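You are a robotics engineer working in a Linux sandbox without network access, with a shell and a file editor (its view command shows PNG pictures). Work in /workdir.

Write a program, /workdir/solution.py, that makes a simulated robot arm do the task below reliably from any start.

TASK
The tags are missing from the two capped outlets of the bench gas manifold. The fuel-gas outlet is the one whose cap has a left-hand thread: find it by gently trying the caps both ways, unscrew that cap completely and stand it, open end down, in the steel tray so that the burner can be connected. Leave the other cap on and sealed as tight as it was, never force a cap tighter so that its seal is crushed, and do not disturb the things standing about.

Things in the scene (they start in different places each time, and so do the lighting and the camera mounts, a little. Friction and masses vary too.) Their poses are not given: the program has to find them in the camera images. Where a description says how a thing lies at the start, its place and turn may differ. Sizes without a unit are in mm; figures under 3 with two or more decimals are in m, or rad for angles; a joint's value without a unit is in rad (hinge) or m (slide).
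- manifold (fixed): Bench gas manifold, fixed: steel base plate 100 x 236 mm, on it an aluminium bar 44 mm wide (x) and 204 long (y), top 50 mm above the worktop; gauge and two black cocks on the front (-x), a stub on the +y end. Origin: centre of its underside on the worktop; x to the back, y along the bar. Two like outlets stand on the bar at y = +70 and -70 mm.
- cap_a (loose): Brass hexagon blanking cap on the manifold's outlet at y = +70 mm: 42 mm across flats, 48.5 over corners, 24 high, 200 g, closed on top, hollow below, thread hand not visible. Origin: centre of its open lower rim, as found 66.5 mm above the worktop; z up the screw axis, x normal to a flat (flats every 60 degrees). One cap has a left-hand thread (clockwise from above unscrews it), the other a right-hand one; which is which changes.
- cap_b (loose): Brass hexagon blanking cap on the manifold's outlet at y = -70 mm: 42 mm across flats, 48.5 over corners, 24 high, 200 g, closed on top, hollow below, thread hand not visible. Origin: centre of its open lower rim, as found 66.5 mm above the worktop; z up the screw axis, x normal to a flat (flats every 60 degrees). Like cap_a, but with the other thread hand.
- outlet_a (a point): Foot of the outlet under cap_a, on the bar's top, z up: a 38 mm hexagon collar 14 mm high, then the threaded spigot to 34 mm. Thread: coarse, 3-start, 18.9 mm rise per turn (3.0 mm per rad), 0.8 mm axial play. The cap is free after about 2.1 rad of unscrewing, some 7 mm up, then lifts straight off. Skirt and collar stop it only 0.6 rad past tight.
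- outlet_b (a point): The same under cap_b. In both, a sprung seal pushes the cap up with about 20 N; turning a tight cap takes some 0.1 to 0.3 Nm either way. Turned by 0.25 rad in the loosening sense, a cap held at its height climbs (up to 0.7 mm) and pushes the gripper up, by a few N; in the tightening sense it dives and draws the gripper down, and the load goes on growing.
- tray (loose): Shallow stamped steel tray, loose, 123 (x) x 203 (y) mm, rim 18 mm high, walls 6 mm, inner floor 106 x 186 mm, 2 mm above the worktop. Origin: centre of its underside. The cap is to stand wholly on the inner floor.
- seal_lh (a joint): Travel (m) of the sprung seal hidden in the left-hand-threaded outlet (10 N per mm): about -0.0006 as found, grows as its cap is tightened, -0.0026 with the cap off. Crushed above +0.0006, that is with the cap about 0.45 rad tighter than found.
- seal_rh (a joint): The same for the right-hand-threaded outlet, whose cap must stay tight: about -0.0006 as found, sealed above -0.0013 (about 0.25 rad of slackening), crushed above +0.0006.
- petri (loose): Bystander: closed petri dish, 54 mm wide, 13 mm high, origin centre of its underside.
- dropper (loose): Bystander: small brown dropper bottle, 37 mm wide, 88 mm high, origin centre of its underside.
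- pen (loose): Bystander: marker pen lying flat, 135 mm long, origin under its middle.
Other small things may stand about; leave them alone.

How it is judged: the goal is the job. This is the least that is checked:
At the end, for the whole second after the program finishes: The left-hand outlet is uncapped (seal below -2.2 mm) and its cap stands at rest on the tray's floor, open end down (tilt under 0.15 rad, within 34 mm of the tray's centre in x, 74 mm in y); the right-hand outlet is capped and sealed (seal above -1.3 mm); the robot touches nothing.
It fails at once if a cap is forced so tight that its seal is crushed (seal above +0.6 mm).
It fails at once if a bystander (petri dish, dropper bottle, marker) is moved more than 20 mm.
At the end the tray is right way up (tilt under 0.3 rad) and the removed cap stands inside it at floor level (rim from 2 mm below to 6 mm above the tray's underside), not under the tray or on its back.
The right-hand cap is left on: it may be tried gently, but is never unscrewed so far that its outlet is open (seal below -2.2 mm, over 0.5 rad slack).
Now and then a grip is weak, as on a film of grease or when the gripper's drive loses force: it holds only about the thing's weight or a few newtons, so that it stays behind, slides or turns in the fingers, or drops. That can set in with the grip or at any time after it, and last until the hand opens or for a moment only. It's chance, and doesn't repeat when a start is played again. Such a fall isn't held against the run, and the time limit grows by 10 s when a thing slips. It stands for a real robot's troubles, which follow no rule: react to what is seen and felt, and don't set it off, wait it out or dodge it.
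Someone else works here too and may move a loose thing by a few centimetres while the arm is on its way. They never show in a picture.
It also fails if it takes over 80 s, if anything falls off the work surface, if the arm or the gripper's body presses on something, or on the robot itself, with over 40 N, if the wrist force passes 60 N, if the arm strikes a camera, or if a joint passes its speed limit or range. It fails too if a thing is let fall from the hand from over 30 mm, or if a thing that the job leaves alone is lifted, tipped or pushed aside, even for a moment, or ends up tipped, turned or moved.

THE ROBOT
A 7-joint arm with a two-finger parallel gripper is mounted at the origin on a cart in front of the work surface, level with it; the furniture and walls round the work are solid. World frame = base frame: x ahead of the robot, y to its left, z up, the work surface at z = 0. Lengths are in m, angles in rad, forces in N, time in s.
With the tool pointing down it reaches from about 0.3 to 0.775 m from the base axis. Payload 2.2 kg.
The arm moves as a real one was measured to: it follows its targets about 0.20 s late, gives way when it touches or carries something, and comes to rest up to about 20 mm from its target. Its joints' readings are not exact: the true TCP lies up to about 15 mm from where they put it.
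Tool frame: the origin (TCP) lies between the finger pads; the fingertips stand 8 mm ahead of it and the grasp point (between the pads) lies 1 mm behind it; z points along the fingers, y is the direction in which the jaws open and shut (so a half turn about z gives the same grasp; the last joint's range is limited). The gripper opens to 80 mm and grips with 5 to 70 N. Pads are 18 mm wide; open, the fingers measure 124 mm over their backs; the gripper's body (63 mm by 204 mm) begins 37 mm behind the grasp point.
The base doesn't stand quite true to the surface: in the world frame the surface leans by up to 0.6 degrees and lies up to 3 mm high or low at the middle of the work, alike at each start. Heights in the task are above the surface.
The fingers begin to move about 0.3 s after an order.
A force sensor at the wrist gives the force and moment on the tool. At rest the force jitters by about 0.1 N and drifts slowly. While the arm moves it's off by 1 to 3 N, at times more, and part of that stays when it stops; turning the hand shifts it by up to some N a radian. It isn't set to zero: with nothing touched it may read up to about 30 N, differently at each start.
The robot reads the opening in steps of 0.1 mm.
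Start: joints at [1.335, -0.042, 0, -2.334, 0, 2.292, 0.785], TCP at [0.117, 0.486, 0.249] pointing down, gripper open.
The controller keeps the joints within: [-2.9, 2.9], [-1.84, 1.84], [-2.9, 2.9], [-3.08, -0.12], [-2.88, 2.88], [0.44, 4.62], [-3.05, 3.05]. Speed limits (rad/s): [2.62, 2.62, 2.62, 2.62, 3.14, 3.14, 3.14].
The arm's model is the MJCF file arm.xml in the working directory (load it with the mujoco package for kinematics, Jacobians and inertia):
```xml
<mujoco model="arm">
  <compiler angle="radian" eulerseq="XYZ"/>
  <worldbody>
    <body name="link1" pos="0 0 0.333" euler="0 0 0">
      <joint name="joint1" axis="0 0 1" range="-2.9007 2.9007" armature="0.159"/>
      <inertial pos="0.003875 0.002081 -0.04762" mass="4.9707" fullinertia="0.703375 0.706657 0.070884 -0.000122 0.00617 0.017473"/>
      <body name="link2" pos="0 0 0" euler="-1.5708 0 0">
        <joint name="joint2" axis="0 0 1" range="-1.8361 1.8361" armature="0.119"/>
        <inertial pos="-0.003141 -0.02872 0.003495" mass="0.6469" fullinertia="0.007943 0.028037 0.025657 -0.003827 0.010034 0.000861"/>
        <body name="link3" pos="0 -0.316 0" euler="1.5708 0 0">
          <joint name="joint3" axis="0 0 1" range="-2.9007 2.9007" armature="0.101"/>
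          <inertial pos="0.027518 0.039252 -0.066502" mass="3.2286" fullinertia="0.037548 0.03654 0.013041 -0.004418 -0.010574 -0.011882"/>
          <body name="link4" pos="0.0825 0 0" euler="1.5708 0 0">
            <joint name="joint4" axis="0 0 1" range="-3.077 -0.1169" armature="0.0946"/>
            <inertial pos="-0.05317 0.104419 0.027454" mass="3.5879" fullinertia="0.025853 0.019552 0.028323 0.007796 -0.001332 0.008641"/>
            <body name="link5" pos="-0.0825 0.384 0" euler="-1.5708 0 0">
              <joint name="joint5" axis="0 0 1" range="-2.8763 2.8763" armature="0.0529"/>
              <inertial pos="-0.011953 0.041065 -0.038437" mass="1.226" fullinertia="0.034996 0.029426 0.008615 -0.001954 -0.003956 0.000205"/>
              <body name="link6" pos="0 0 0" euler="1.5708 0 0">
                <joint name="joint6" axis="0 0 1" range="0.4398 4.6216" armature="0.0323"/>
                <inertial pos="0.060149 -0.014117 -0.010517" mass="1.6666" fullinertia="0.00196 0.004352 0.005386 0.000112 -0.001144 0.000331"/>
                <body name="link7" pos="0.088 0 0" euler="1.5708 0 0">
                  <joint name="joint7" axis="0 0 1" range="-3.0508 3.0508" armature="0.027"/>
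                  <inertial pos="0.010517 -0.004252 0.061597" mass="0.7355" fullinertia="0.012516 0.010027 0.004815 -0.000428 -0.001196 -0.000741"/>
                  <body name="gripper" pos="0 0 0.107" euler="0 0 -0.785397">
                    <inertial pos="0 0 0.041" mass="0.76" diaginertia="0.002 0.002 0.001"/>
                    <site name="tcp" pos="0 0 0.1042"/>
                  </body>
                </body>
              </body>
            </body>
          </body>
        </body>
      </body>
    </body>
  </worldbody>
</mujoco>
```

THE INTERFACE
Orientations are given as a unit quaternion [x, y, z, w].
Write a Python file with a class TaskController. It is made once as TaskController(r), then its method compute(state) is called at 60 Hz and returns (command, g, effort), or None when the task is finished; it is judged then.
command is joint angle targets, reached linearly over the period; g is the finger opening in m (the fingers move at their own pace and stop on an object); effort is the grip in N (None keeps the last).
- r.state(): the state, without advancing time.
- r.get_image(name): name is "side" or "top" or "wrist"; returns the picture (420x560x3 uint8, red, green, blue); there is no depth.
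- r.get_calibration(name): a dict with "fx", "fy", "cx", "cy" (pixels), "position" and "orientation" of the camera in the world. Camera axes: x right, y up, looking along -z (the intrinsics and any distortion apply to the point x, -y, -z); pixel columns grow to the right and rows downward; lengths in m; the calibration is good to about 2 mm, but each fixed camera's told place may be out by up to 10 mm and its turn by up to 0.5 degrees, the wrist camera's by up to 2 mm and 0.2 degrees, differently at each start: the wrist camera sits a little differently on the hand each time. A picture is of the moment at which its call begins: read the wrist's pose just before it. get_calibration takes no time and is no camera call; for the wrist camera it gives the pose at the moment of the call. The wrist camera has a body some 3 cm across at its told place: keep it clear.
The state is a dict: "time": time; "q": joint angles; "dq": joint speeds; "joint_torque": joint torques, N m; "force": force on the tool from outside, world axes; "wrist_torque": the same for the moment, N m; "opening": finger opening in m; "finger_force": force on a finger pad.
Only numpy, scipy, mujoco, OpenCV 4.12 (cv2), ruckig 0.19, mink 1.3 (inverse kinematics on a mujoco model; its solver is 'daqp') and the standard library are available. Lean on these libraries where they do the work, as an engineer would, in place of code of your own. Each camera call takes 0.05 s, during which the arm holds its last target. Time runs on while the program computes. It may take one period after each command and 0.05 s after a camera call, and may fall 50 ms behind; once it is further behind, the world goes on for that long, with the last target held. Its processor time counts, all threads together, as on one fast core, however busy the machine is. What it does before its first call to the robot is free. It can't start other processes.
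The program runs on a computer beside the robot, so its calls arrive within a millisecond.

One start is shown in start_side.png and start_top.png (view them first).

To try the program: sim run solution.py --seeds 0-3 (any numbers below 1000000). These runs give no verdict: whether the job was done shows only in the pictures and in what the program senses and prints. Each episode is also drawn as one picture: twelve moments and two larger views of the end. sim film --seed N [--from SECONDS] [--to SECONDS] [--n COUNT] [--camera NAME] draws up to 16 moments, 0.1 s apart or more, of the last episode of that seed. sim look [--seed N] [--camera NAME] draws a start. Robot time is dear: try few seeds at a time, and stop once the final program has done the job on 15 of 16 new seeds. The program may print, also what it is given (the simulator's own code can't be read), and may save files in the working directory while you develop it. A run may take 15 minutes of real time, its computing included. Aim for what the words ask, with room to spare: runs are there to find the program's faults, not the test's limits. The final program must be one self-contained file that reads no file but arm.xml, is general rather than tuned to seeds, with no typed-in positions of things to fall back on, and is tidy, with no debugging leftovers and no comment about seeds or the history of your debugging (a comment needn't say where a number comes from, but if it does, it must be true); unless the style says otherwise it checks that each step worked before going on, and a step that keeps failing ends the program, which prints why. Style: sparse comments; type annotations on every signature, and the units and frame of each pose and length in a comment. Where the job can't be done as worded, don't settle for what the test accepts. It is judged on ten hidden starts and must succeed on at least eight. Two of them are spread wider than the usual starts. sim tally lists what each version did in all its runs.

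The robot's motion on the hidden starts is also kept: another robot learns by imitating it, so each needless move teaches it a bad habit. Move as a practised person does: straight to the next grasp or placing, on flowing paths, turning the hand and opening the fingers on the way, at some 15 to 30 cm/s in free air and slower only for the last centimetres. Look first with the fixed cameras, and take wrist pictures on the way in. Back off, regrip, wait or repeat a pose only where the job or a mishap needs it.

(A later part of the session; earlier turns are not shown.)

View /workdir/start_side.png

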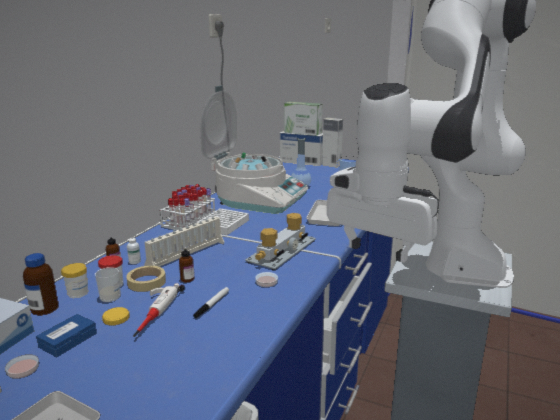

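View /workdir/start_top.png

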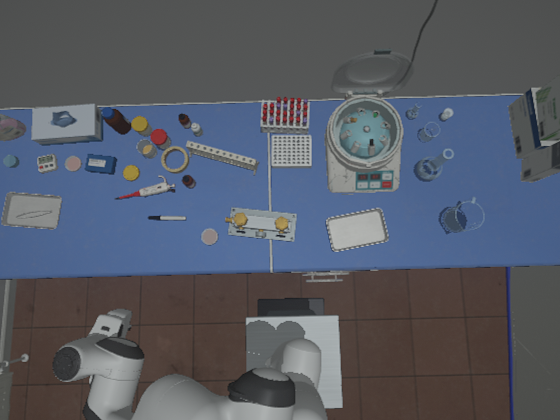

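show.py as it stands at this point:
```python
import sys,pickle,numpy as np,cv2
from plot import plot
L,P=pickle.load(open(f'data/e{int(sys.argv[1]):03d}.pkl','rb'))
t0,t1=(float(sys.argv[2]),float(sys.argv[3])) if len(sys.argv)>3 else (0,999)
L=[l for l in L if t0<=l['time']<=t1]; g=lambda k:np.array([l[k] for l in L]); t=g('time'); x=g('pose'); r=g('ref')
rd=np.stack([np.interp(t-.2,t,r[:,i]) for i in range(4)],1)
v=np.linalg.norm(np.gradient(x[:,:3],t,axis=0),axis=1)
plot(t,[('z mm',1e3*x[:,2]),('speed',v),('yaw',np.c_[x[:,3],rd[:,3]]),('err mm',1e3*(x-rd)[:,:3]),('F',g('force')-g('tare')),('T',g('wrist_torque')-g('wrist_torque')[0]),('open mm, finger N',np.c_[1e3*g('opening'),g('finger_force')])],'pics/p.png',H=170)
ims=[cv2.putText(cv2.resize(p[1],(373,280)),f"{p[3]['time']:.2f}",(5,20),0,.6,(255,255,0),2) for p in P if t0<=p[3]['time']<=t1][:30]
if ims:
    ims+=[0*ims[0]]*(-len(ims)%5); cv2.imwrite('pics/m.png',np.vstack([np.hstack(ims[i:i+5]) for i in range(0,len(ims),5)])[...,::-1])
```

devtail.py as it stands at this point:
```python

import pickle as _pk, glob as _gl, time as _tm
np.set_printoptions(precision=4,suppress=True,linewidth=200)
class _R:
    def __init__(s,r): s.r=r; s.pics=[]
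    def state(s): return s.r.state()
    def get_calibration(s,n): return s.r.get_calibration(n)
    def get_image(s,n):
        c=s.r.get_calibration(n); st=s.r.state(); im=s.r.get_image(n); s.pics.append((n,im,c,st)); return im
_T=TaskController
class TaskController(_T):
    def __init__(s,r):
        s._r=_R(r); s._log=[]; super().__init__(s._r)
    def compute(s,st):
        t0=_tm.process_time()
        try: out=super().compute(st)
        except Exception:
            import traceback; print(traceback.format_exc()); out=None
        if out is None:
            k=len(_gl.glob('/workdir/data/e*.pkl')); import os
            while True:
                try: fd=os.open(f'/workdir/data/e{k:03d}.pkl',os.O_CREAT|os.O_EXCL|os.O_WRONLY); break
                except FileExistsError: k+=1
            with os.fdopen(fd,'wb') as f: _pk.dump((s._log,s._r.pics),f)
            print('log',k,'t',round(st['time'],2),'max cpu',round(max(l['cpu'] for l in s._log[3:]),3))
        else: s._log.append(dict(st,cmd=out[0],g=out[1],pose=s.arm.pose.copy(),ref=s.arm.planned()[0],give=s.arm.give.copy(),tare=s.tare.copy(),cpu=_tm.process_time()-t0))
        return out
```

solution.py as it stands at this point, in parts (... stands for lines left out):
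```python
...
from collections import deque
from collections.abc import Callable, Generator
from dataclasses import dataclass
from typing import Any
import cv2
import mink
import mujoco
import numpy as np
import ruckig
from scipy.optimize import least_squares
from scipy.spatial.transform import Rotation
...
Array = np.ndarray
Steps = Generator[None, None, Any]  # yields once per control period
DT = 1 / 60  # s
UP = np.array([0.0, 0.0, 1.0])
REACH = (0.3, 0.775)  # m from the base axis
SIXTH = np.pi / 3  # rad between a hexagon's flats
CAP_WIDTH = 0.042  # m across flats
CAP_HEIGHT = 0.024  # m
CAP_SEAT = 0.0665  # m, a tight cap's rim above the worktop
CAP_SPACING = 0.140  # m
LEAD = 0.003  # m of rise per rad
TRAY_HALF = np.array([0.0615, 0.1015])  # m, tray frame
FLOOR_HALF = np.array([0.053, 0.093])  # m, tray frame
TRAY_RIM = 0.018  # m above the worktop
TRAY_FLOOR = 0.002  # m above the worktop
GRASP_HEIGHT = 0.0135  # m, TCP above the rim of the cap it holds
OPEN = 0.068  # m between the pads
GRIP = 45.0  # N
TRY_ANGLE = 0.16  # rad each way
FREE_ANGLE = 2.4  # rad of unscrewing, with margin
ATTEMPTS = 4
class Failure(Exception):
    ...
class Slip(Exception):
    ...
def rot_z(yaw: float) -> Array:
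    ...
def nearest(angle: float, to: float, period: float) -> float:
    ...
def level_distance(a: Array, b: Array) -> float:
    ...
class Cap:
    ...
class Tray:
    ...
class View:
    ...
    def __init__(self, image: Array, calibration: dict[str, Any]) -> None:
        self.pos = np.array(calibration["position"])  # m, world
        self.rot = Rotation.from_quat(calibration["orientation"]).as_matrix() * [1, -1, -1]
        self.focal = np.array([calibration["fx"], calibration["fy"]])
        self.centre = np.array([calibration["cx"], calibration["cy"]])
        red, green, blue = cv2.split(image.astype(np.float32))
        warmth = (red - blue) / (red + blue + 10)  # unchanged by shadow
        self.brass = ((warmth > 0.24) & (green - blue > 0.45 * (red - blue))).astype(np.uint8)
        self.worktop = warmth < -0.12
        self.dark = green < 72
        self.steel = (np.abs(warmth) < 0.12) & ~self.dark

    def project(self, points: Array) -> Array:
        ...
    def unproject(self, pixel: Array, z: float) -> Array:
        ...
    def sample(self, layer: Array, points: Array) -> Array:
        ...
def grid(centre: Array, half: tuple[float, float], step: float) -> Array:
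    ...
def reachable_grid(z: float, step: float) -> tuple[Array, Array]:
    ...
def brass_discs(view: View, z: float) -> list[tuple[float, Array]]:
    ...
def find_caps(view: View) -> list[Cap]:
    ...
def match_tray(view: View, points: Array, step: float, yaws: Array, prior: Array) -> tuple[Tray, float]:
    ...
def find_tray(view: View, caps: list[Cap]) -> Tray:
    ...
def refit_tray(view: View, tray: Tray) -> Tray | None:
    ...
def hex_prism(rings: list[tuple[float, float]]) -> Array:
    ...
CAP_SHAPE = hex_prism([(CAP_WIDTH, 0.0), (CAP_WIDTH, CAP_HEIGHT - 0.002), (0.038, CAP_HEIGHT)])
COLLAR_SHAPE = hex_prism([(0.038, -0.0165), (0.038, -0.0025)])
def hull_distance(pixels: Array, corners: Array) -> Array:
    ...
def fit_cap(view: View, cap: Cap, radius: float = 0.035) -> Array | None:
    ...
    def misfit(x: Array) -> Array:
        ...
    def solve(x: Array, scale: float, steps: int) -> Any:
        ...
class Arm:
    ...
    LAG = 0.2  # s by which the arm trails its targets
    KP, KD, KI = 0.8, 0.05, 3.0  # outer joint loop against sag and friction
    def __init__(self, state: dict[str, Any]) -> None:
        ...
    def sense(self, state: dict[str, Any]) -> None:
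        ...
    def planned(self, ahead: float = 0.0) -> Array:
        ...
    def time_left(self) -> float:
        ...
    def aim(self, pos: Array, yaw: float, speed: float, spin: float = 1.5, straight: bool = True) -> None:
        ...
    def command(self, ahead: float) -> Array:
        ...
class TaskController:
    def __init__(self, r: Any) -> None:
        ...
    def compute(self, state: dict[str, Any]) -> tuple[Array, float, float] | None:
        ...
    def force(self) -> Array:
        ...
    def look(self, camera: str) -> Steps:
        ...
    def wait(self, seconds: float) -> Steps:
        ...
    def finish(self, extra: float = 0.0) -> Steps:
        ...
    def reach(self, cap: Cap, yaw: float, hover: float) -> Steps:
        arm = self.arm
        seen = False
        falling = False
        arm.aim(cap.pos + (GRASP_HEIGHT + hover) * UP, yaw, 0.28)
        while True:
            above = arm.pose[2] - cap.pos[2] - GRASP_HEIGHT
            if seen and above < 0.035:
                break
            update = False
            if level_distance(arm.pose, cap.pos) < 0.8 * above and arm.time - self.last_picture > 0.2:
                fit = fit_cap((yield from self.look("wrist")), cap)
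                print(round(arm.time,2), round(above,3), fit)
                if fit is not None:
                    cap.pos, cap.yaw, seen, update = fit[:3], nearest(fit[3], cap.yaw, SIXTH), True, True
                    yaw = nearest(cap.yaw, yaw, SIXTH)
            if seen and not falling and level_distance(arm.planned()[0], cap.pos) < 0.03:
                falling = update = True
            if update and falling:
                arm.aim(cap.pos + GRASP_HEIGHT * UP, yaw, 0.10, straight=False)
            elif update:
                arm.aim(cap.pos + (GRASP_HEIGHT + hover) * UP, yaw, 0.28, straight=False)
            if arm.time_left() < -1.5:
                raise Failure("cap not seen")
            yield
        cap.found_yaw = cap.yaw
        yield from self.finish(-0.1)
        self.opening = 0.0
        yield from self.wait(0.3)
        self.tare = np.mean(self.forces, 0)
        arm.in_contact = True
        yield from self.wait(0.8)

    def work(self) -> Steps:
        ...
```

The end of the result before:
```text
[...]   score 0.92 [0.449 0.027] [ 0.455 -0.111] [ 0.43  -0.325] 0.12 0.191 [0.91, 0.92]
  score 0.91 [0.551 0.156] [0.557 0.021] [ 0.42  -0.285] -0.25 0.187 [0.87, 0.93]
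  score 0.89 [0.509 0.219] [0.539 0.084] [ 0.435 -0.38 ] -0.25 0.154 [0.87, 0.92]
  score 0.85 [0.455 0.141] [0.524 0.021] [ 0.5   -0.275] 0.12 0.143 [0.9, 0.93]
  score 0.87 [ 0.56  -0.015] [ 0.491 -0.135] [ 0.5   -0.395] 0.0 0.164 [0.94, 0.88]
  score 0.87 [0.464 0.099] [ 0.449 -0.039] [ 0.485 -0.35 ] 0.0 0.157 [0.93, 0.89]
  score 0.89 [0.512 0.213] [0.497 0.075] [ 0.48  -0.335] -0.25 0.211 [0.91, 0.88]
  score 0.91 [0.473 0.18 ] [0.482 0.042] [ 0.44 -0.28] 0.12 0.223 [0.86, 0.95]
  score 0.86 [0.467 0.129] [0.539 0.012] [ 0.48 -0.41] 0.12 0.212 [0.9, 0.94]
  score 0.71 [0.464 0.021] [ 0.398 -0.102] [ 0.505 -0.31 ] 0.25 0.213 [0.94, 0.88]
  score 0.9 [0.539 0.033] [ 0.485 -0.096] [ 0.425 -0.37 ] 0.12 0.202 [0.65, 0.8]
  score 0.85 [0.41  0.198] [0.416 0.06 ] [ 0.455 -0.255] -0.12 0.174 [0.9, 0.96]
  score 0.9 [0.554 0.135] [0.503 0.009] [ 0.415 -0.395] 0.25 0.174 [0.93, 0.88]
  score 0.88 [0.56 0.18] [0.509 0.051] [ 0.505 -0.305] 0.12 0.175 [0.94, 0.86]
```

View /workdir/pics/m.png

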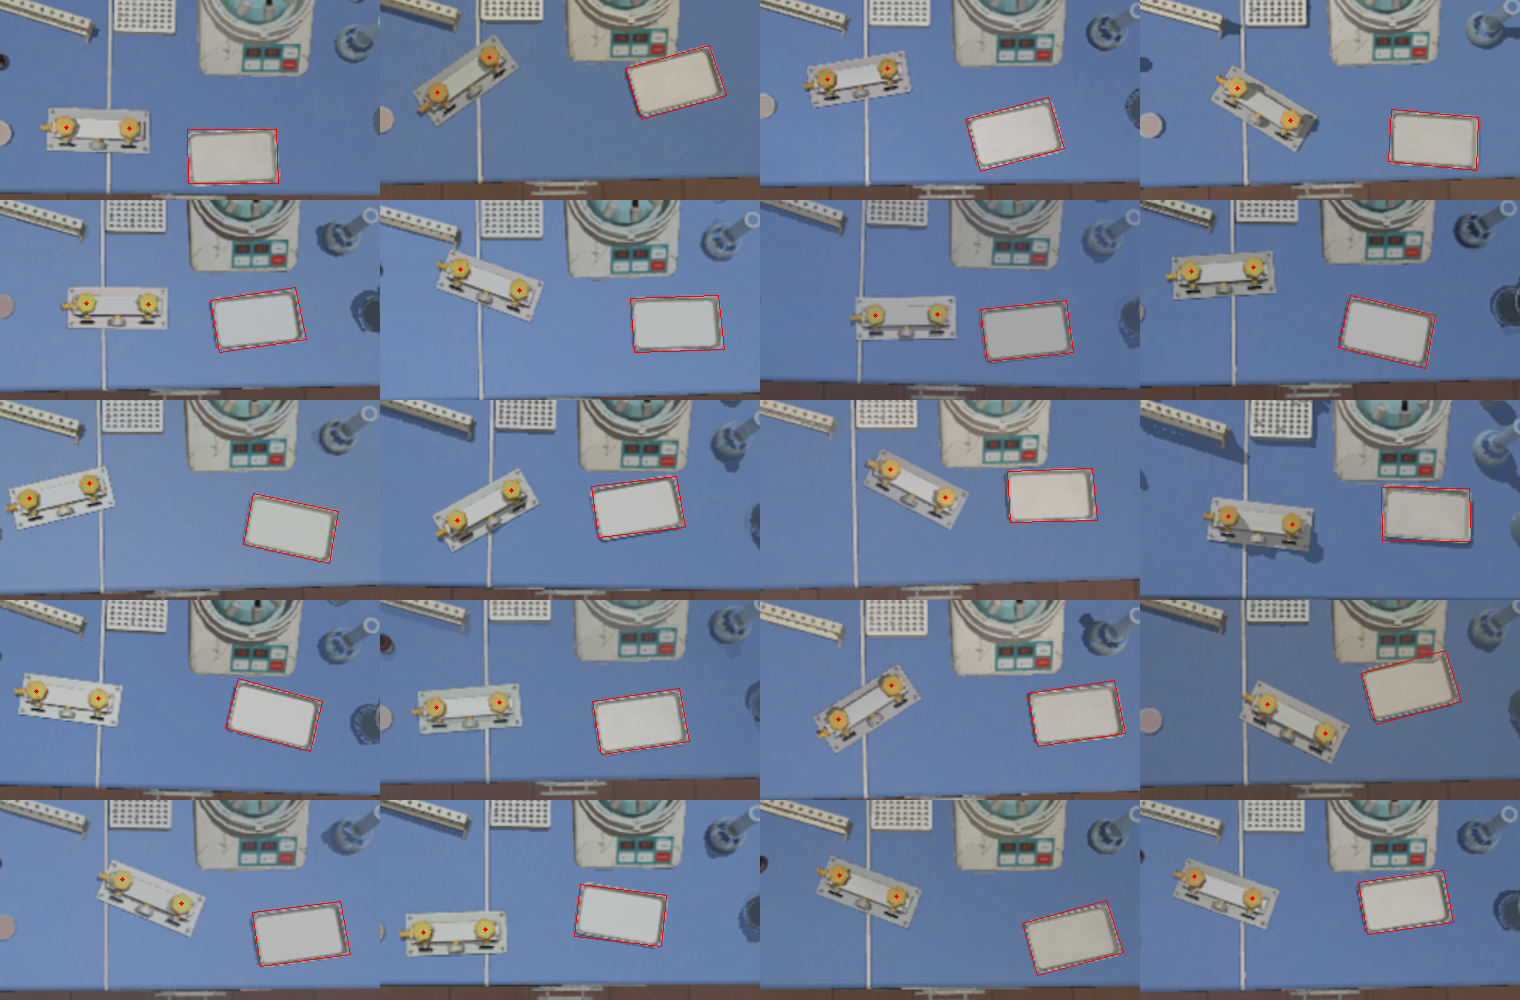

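```bash
cd /workdir; cat > t_col.py <<'E'
from solution import *
import pickle,glob
np.set_printoptions(precision=2,suppress=True)
for f in sorted(glob.glob('data/g*.pkl')):
    d=pickle.load(open(f,'rb')); v=View(d['top'],d['top_cal']); c=find_caps(v); tr=find_tray(v,c)
    im=d['top'].astype('f4'); w=(im[...,0]-im[...,2])/(im[...,0]+im[...,2]+10)
    pc=lambda a:np.percentile(a,[2,50,98])
    print(pc(np.r_[v.sample(w,grid(c[0].pos+.024*UP,(.012,.012),.002)),v.sample(w,grid(c[1].pos+.024*UP,(.012,.012),.002))]),pc(v.sample(w,grid(tr.pos,(.03,.06),.004))),pc(v.sample(w,grid(np.array([.35,.35,0]),(.02,.1),.004))),pc(v.sample(w,grid((c[0].pos+c[1].pos)/2-.016*UP,(.008,.015),.002))))
E
python t_col.py; cat solution.py devtail.py > dev.py; sim run dev.py --seeds 16; python show.py 1
```

View /workdir/pics/p.png

View /workdir/pics/m.png

```text
[0.34 0.35 0.37] [0.03 0.03 0.03] [-0.25 -0.25 -0.23] [0.01 0.01 0.02]
[0.39 0.4  0.42] [0.05 0.05 0.06] [-0.23 -0.23 -0.21] [0.03 0.03 0.03]
[0.36 0.37 0.39] [0.02 0.02 0.02] [-0.25 -0.25 -0.24] [-0.  0.  0.]
[0.36 0.37 0.38] [0.03 0.04 0.04] [-0.25 -0.24 -0.23] [0.   0.01 0.01]
[0.29 0.32 0.36] [-0.02 -0.02 -0.01] [-0.23 -0.22 -0.21] [-0.02 -0.02 -0.02]
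[0.33 0.35 0.39] [-0.01 -0.01 -0.01] [-0.25 -0.24 -0.23] [-0.01 -0.01 -0.01]
[0.26 0.26 0.27] [-0.01 -0.01 -0.01] [-0.27 -0.26 -0.25] [-0.01 -0.01 -0.01]
[0.31 0.34 0.36] [-0.    0.    0.01] [-0.27 -0.26 -0.25] [-0. -0.  0.]
[0.35 0.37 0.4 ] [-0.01 -0.    0.01] [-0.21 -0.2  -0.19] [-0.02 -0.02 -0.02]
[0.34 0.35 0.38] [-0.  0.  0.] [-0.25 -0.24 -0.23] [-0.  0.  0.]
[0.33 0.34 0.35] [0.04 0.04 0.04] [-0.24 -0.23 -0.22] [0.01 0.01 0.01]
[0.38 0.38 0.4 ] [0.03 0.03 0.03] [-0.26 -0.26 -0.24] [0.01 0.01 0.01]
[0.28 0.3  0.34] [0. 0. 0.] [-0.26 -0.25 -0.24] [0. 0. 0.]
[0.31 0.31 0.32] [0.02 0.02 0.02] [-0.26 -0.25 -0.24] [-0.01 -0.01 -0.01]
[0.37 0.38 0.39] [0.04 0.04 0.04] [-0.24 -0.24 -0.1 ] [-0.  0.  0.]
[0.31 0.32 0.33] [0.05 0.05 0.06] [-0.23 -0.22 -0.2 ] [0.02 0.02 0.03]
[0.23 0.25 0.26] [-0.01 -0.01 -0.  ] [-0.24 -0.24 -0.22] [-0.01 -0.01 -0.01]
[0.3  0.32 0.36] [-0.01 -0.01 -0.01] [-0.25 -0.25 -0.23] [-0.01 -0.    0.  ]
[0.39 0.39 0.41] [0.04 0.04 0.04] [-0.25 -0.24 -0.23] [0.01 0.01 0.01]
[0.32 0.33 0.34] [0.02 0.03 0.03] [-0.25 -0.24 -0.23] [-0. -0.  0.]
seed 16: ran (19.52 s, 0.16 s of it while the program computed)
  peaks (forces smoothed over 0.04 s; joint_speed as a share of its limit): {'wrist_N': 11.47, 'joint_speed': 0.36}
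  printed:
    [Cap(pos=array([0.41  , 0.198 , 0.0665]), yaw=0.0, found_yaw=None, collar=array([0.41  , 0.198 , 0.0665, 1.6142])), Cap(pos=array([0.416 , 0.06  , 0.0665]), yaw=0.0, found_yaw=None, collar=array([0.416 , 0.06  , 0.0665, 1.6142]))] Tray(pos=array([ 0.455, -0.255,  0.   ]), yaw=np.float64(-0.125))
    1.76 0.098 [0.4304 0.2028 0.0719 0.2587]
    2.04 0.078 [0.4276 0.2027 0.0713 0.2631]
    2.33 0.062 [0.4272 0.2028 0.0721 0.2526]
    after [0.4278 0.2021 0.0712 0.2737]
    10.38 0.072 [0.4321 0.0598 0.0708 0.7974]
    10.66 0.076 None
    10.94 0.067 None
    after [0.4292 0.0603 0.07   0.2633]
    log 1 t 18.12 max cpu 0.051
seed 16 drawn, picture: /workdir/pics/film_22_16.png
1 run
```

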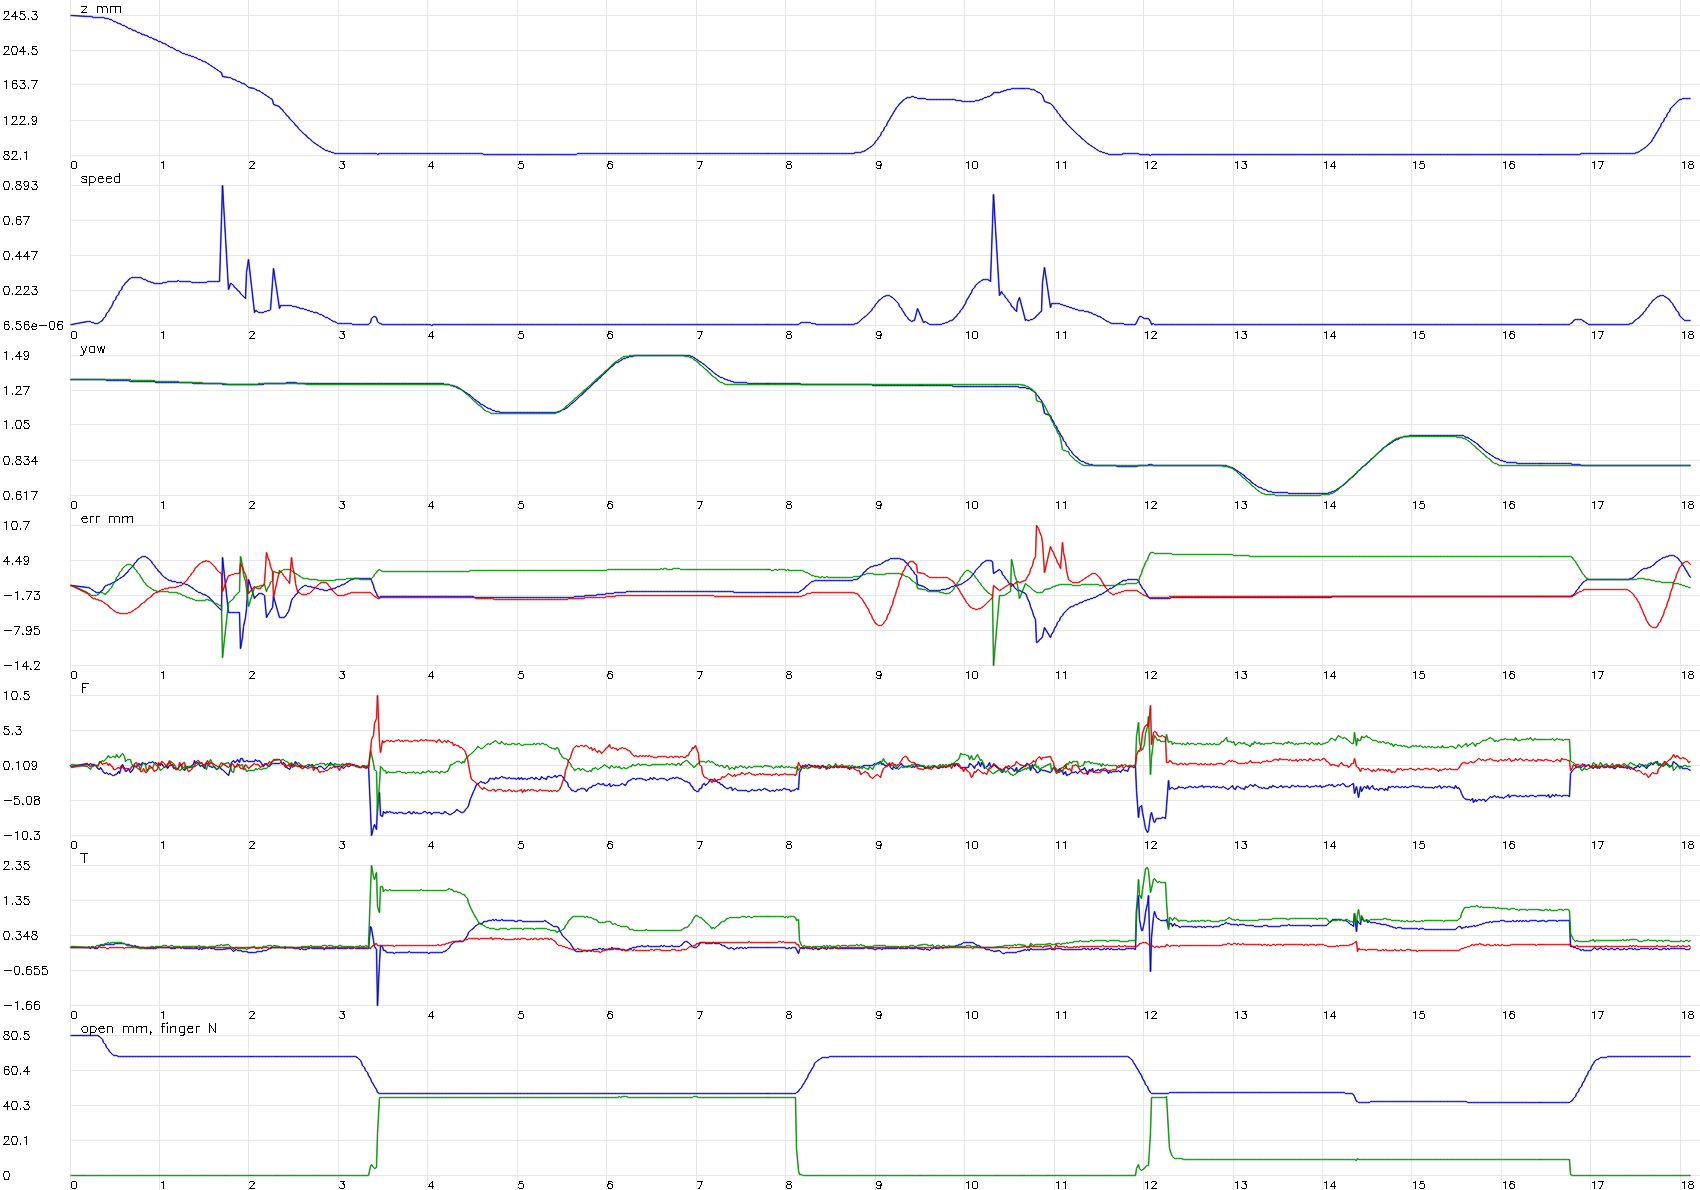

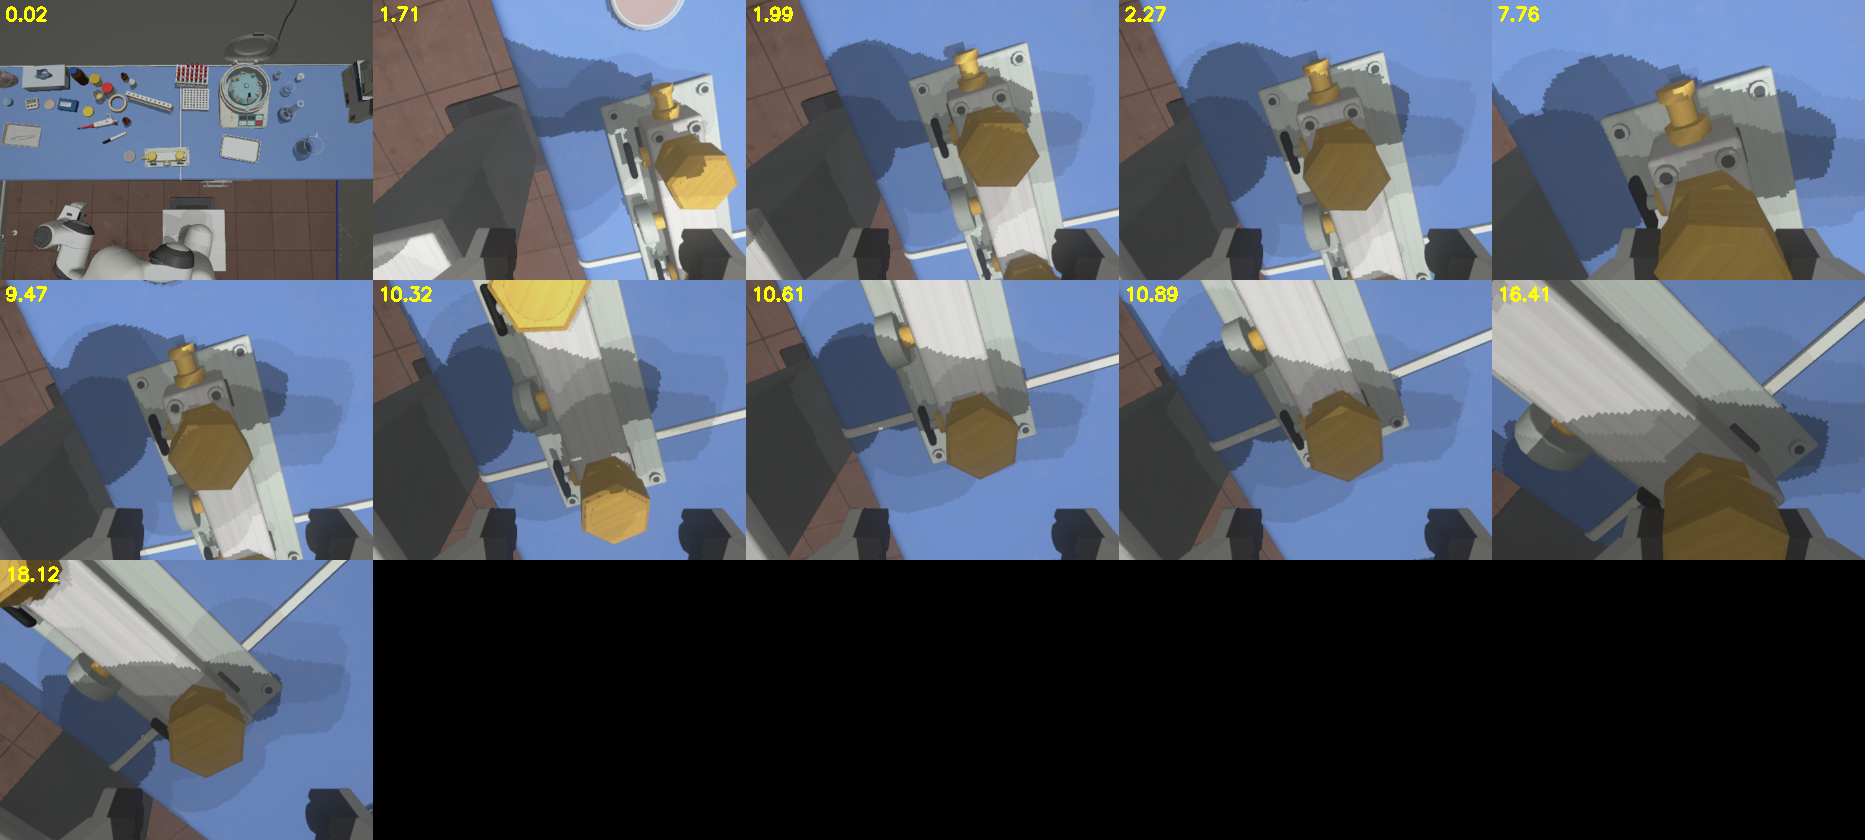

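```bash
cd /workdir; sed -i 's/warmth > 0.24/warmth > 0.17/; s/self.worktop = warmth < -0.12/self.worktop = warmth < -0.11/; s/(np.abs(warmth) < 0.12) & ~self.dark/(warmth < 0.17) \& ~self.worktop \& ~self.dark/' solution.py
cat > t_fit.py <<'E'
from solution import *
import pickle,sys,time,solution
np.set_printoptions(precision=4,suppress=True)
ls=solution.least_squares; last=[]
def w(*a,**k):
    r=ls(*a,**k); last.append(r); return r
solution.least_squares=w
ims=[]
for k in sys.argv[1:]:
  L,P=pickle.load(open(f'data/e{int(k):03d}.pkl','rb')); caps=find_caps(View(*P[0][1:3]))
  for p in P:
    if p[0]!='wrist': continue
    for c in caps:
        last.clear(); t=time.time(); v=View(*p[1:3]); r=fit_cap(v,c); t=time.time()-t
        if not last: continue
        x=last[-1].x; print(k,round(p[3]['time'],2),r is not None,x[:3],round(x[3]%SIXTH,3),round(np.mean(abs(last[-1].fun)<1.2),2),[round(l.cost) for l in last],round(t,3))
        im=cv2.resize(p[1],None,fx=2,fy=2); 
        for S in (CAP_SHAPE@rz(x[3]).T,COLLAR_SHAPE@rz(c.collar[3]).T) if (rz:=rot_z) else ():
            cv2.polylines(im,[cv2.convexHull(((v.project(S+x[:3])+.25)*2).astype('i4'))],True,(255,0,0))
        u=(v.project(x[:3]+.008*UP)*2).astype(int); ims.append(cv2.getRectSubPix(im,(380,380),(float(u[0]),float(u[1]))))
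ims=ims[:20]; ims+=[0*ims[0]]*(-len(ims)%5); cv2.imwrite('pics/m.png',np.vstack([np.hstack(ims[i:i+5]) for i in range(0,len(ims),5)])[...,::-1])
E
python t_fit.py 0 1
```

View /workdir/pics/m.png

```text
0 3.58 True [ 0.567  -0.0305  0.0716] 0.77 0.81 [223, 223, 223, 37] 0.025
0 5.33 True [ 0.5669 -0.0289  0.0716] 0.781 0.81 [253, 253, 253, 39] 0.024
0 7.0 True [ 0.5669 -0.0277  0.0716] 0.775 0.99 [15, 12, 22, 8] 0.021
0 9.12 True [ 0.4974 -0.1502  0.0702] 0.248 1.0 [33, 9, 316, 7] 0.022
0 24.73 False [ 0.5846  0.0247 -0.0006] 0.792 0.12 [1446, 1514, 1086, 150] 0.021
0 24.73 True [ 0.4965 -0.1468  0.0708] 0.248 1.0 [11, 14, 10, 7] 0.038
0 28.63 True [ 0.4892 -0.1547  0.0675] 0.231 1.0 [7, 7, 7, 6] 0.036
1 1.71 True [0.4295 0.2043 0.0741] 0.264 1.0 [9, 9, 243, 7] 0.027
1 1.99 True [0.4275 0.2034 0.0727] 0.259 0.79 [195, 195, 301, 35] 0.02
1 2.27 True [0.4272 0.2034 0.073 ] 0.256 0.84 [182, 182, 182, 33] 0.022
1 9.47 True [0.4279 0.2029 0.0725] 0.279 0.88 [153, 175, 352, 29] 0.023
1 10.32 True [0.4321 0.061  0.0721] 0.779 1.0 [12, 17, 12, 10] 0.022
1 10.61 True [0.4309 0.0614 0.0708] 0.793 0.84 [175, 224, 175, 31] 0.023
1 10.89 True [0.4301 0.062  0.0716] 0.789 0.88 [86, 112, 85, 21] 0.019
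1 18.12 True [0.4302 0.0609 0.0734] 0.291 0.87 [46, 26, 26, 13] 0.021
```

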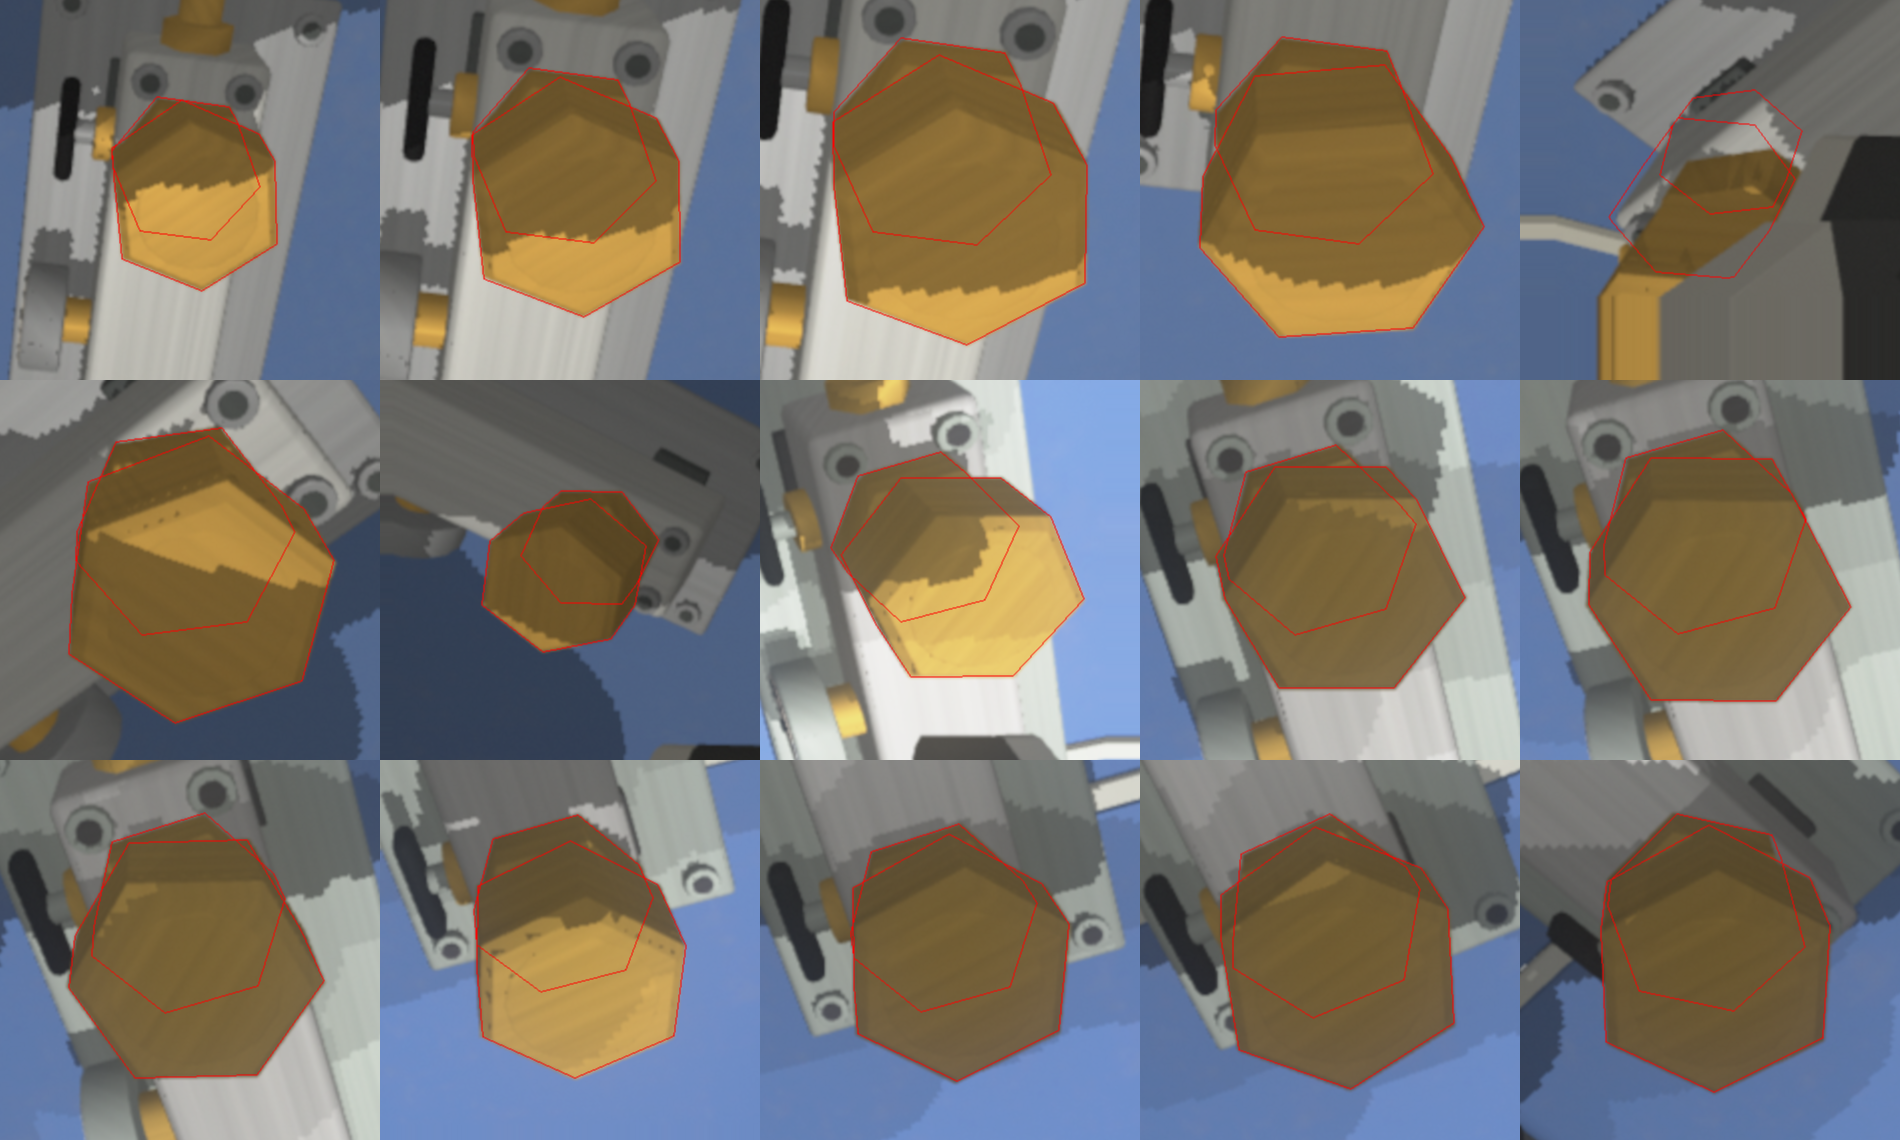

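```bash
cd /workdir; sed -i 's/warmth > 0.17/warmth > 0.15/; s/warmth < 0.17/warmth < 0.15/; s/yaw = nearest(cap.yaw, yaw, SIXTH)/yaw = nearest(cap.yaw + np.pi \/ 2, yaw, SIXTH)/' solution.py
sed -i 's/pose=s.arm.pose.copy(),ref=s.arm.planned()\[0\]/time=s.arm.time,pose=s.arm.pose.copy(),ref=s.arm.planned()[0]/' devtail.py
cat solution.py devtail.py > dev.py; sim run dev.py --seeds 1,3; python show.py 2; cp pics/p.png pics/p2.png; python show.py 3
```

View /workdir/pics/p.png

View /workdir/pics/p2.png

```text
seed 1: ran (19.96 s, 0.11 s of it while the program computed)
  peaks (forces smoothed over 0.04 s; joint_speed as a share of its limit): {'wrist_N': 8.96, 'joint_speed': 0.31}
  printed:
    [Cap(pos=array([0.488 , 0.162 , 0.0665]), yaw=0.0, found_yaw=None, collar=array([0.488 , 0.162 , 0.0665, 2.1833])), Cap(pos=array([0.566 , 0.051 , 0.0665]), yaw=0.0, found_yaw=None, collar=array([0.566 , 0.051 , 0.0665, 2.1833]))] Tray(pos=array([ 0.515, -0.375,  0.   ]), yaw=np.float64(0.25))
    2.08 0.094 [0.5071 0.1488 0.0744 0.8522]
    2.36 0.073 [0.5054 0.1475 0.0735 0.8394]
    2.62 0.067 [0.5048 0.1473 0.0735 0.8554]
    2.89 0.042 [ 0.5043  0.1479  0.0733 -0.1883]
    after [ 0.5053  0.1471  0.0735 -0.1603]
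    10.64 0.077 [0.5859 0.0309 0.0738 0.3127]
    10.93 0.073 [0.5843 0.0299 0.073  0.307 ]
    11.21 0.073 [0.5837 0.0294 0.0728 0.3144]
    11.47 0.049 [0.5826 0.0306 0.073  0.3198]
    after [0.583  0.0298 0.0729 0.3245]
    log 2 t 18.56 max cpu 0.045
seed 3: ran (19.99 s, 0.21 s of it while the program computed)
  peaks (forces smoothed over 0.04 s; joint_speed as a share of its limit): {'wrist_N': 11.48, 'joint_speed': 0.32}
  printed:
    [Cap(pos=array([0.536 , 0.144 , 0.0665]), yaw=0.0, found_yaw=None, collar=array([0.536 , 0.144 , 0.0665, 1.764 ])), Cap(pos=array([0.563 , 0.006 , 0.0665]), yaw=0.0, found_yaw=None, collar=array([0.563 , 0.006 , 0.0665, 1.764 ]))] Tray(pos=array([ 0.415, -0.285,  0.   ]), yaw=np.float64(0.25))
    2.26 0.092 [0.5494 0.1484 0.0746 0.3862]
    2.54 0.071 [0.5478 0.1478 0.0743 0.3851]
    2.83 0.057 [0.5476 0.1472 0.0741 0.3784]
    after [0.5476 0.1464 0.0743 0.4247]
    10.84 0.073 [ 0.5686  0.0068  0.0738 -0.1416]
    11.11 0.07 [ 0.5674  0.0074  0.073  -0.1443]
    11.39 0.066 [0.5675 0.0075 0.0728 0.9122]
    after [0.5681 0.0073 0.073  0.9224]
    log 3 t 18.57 max cpu 0.046
seed 1 drawn, picture: /workdir/pics/film_24_1.png
seed 3 drawn, picture: /workdir/pics/film_24_3.png
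2 run
```

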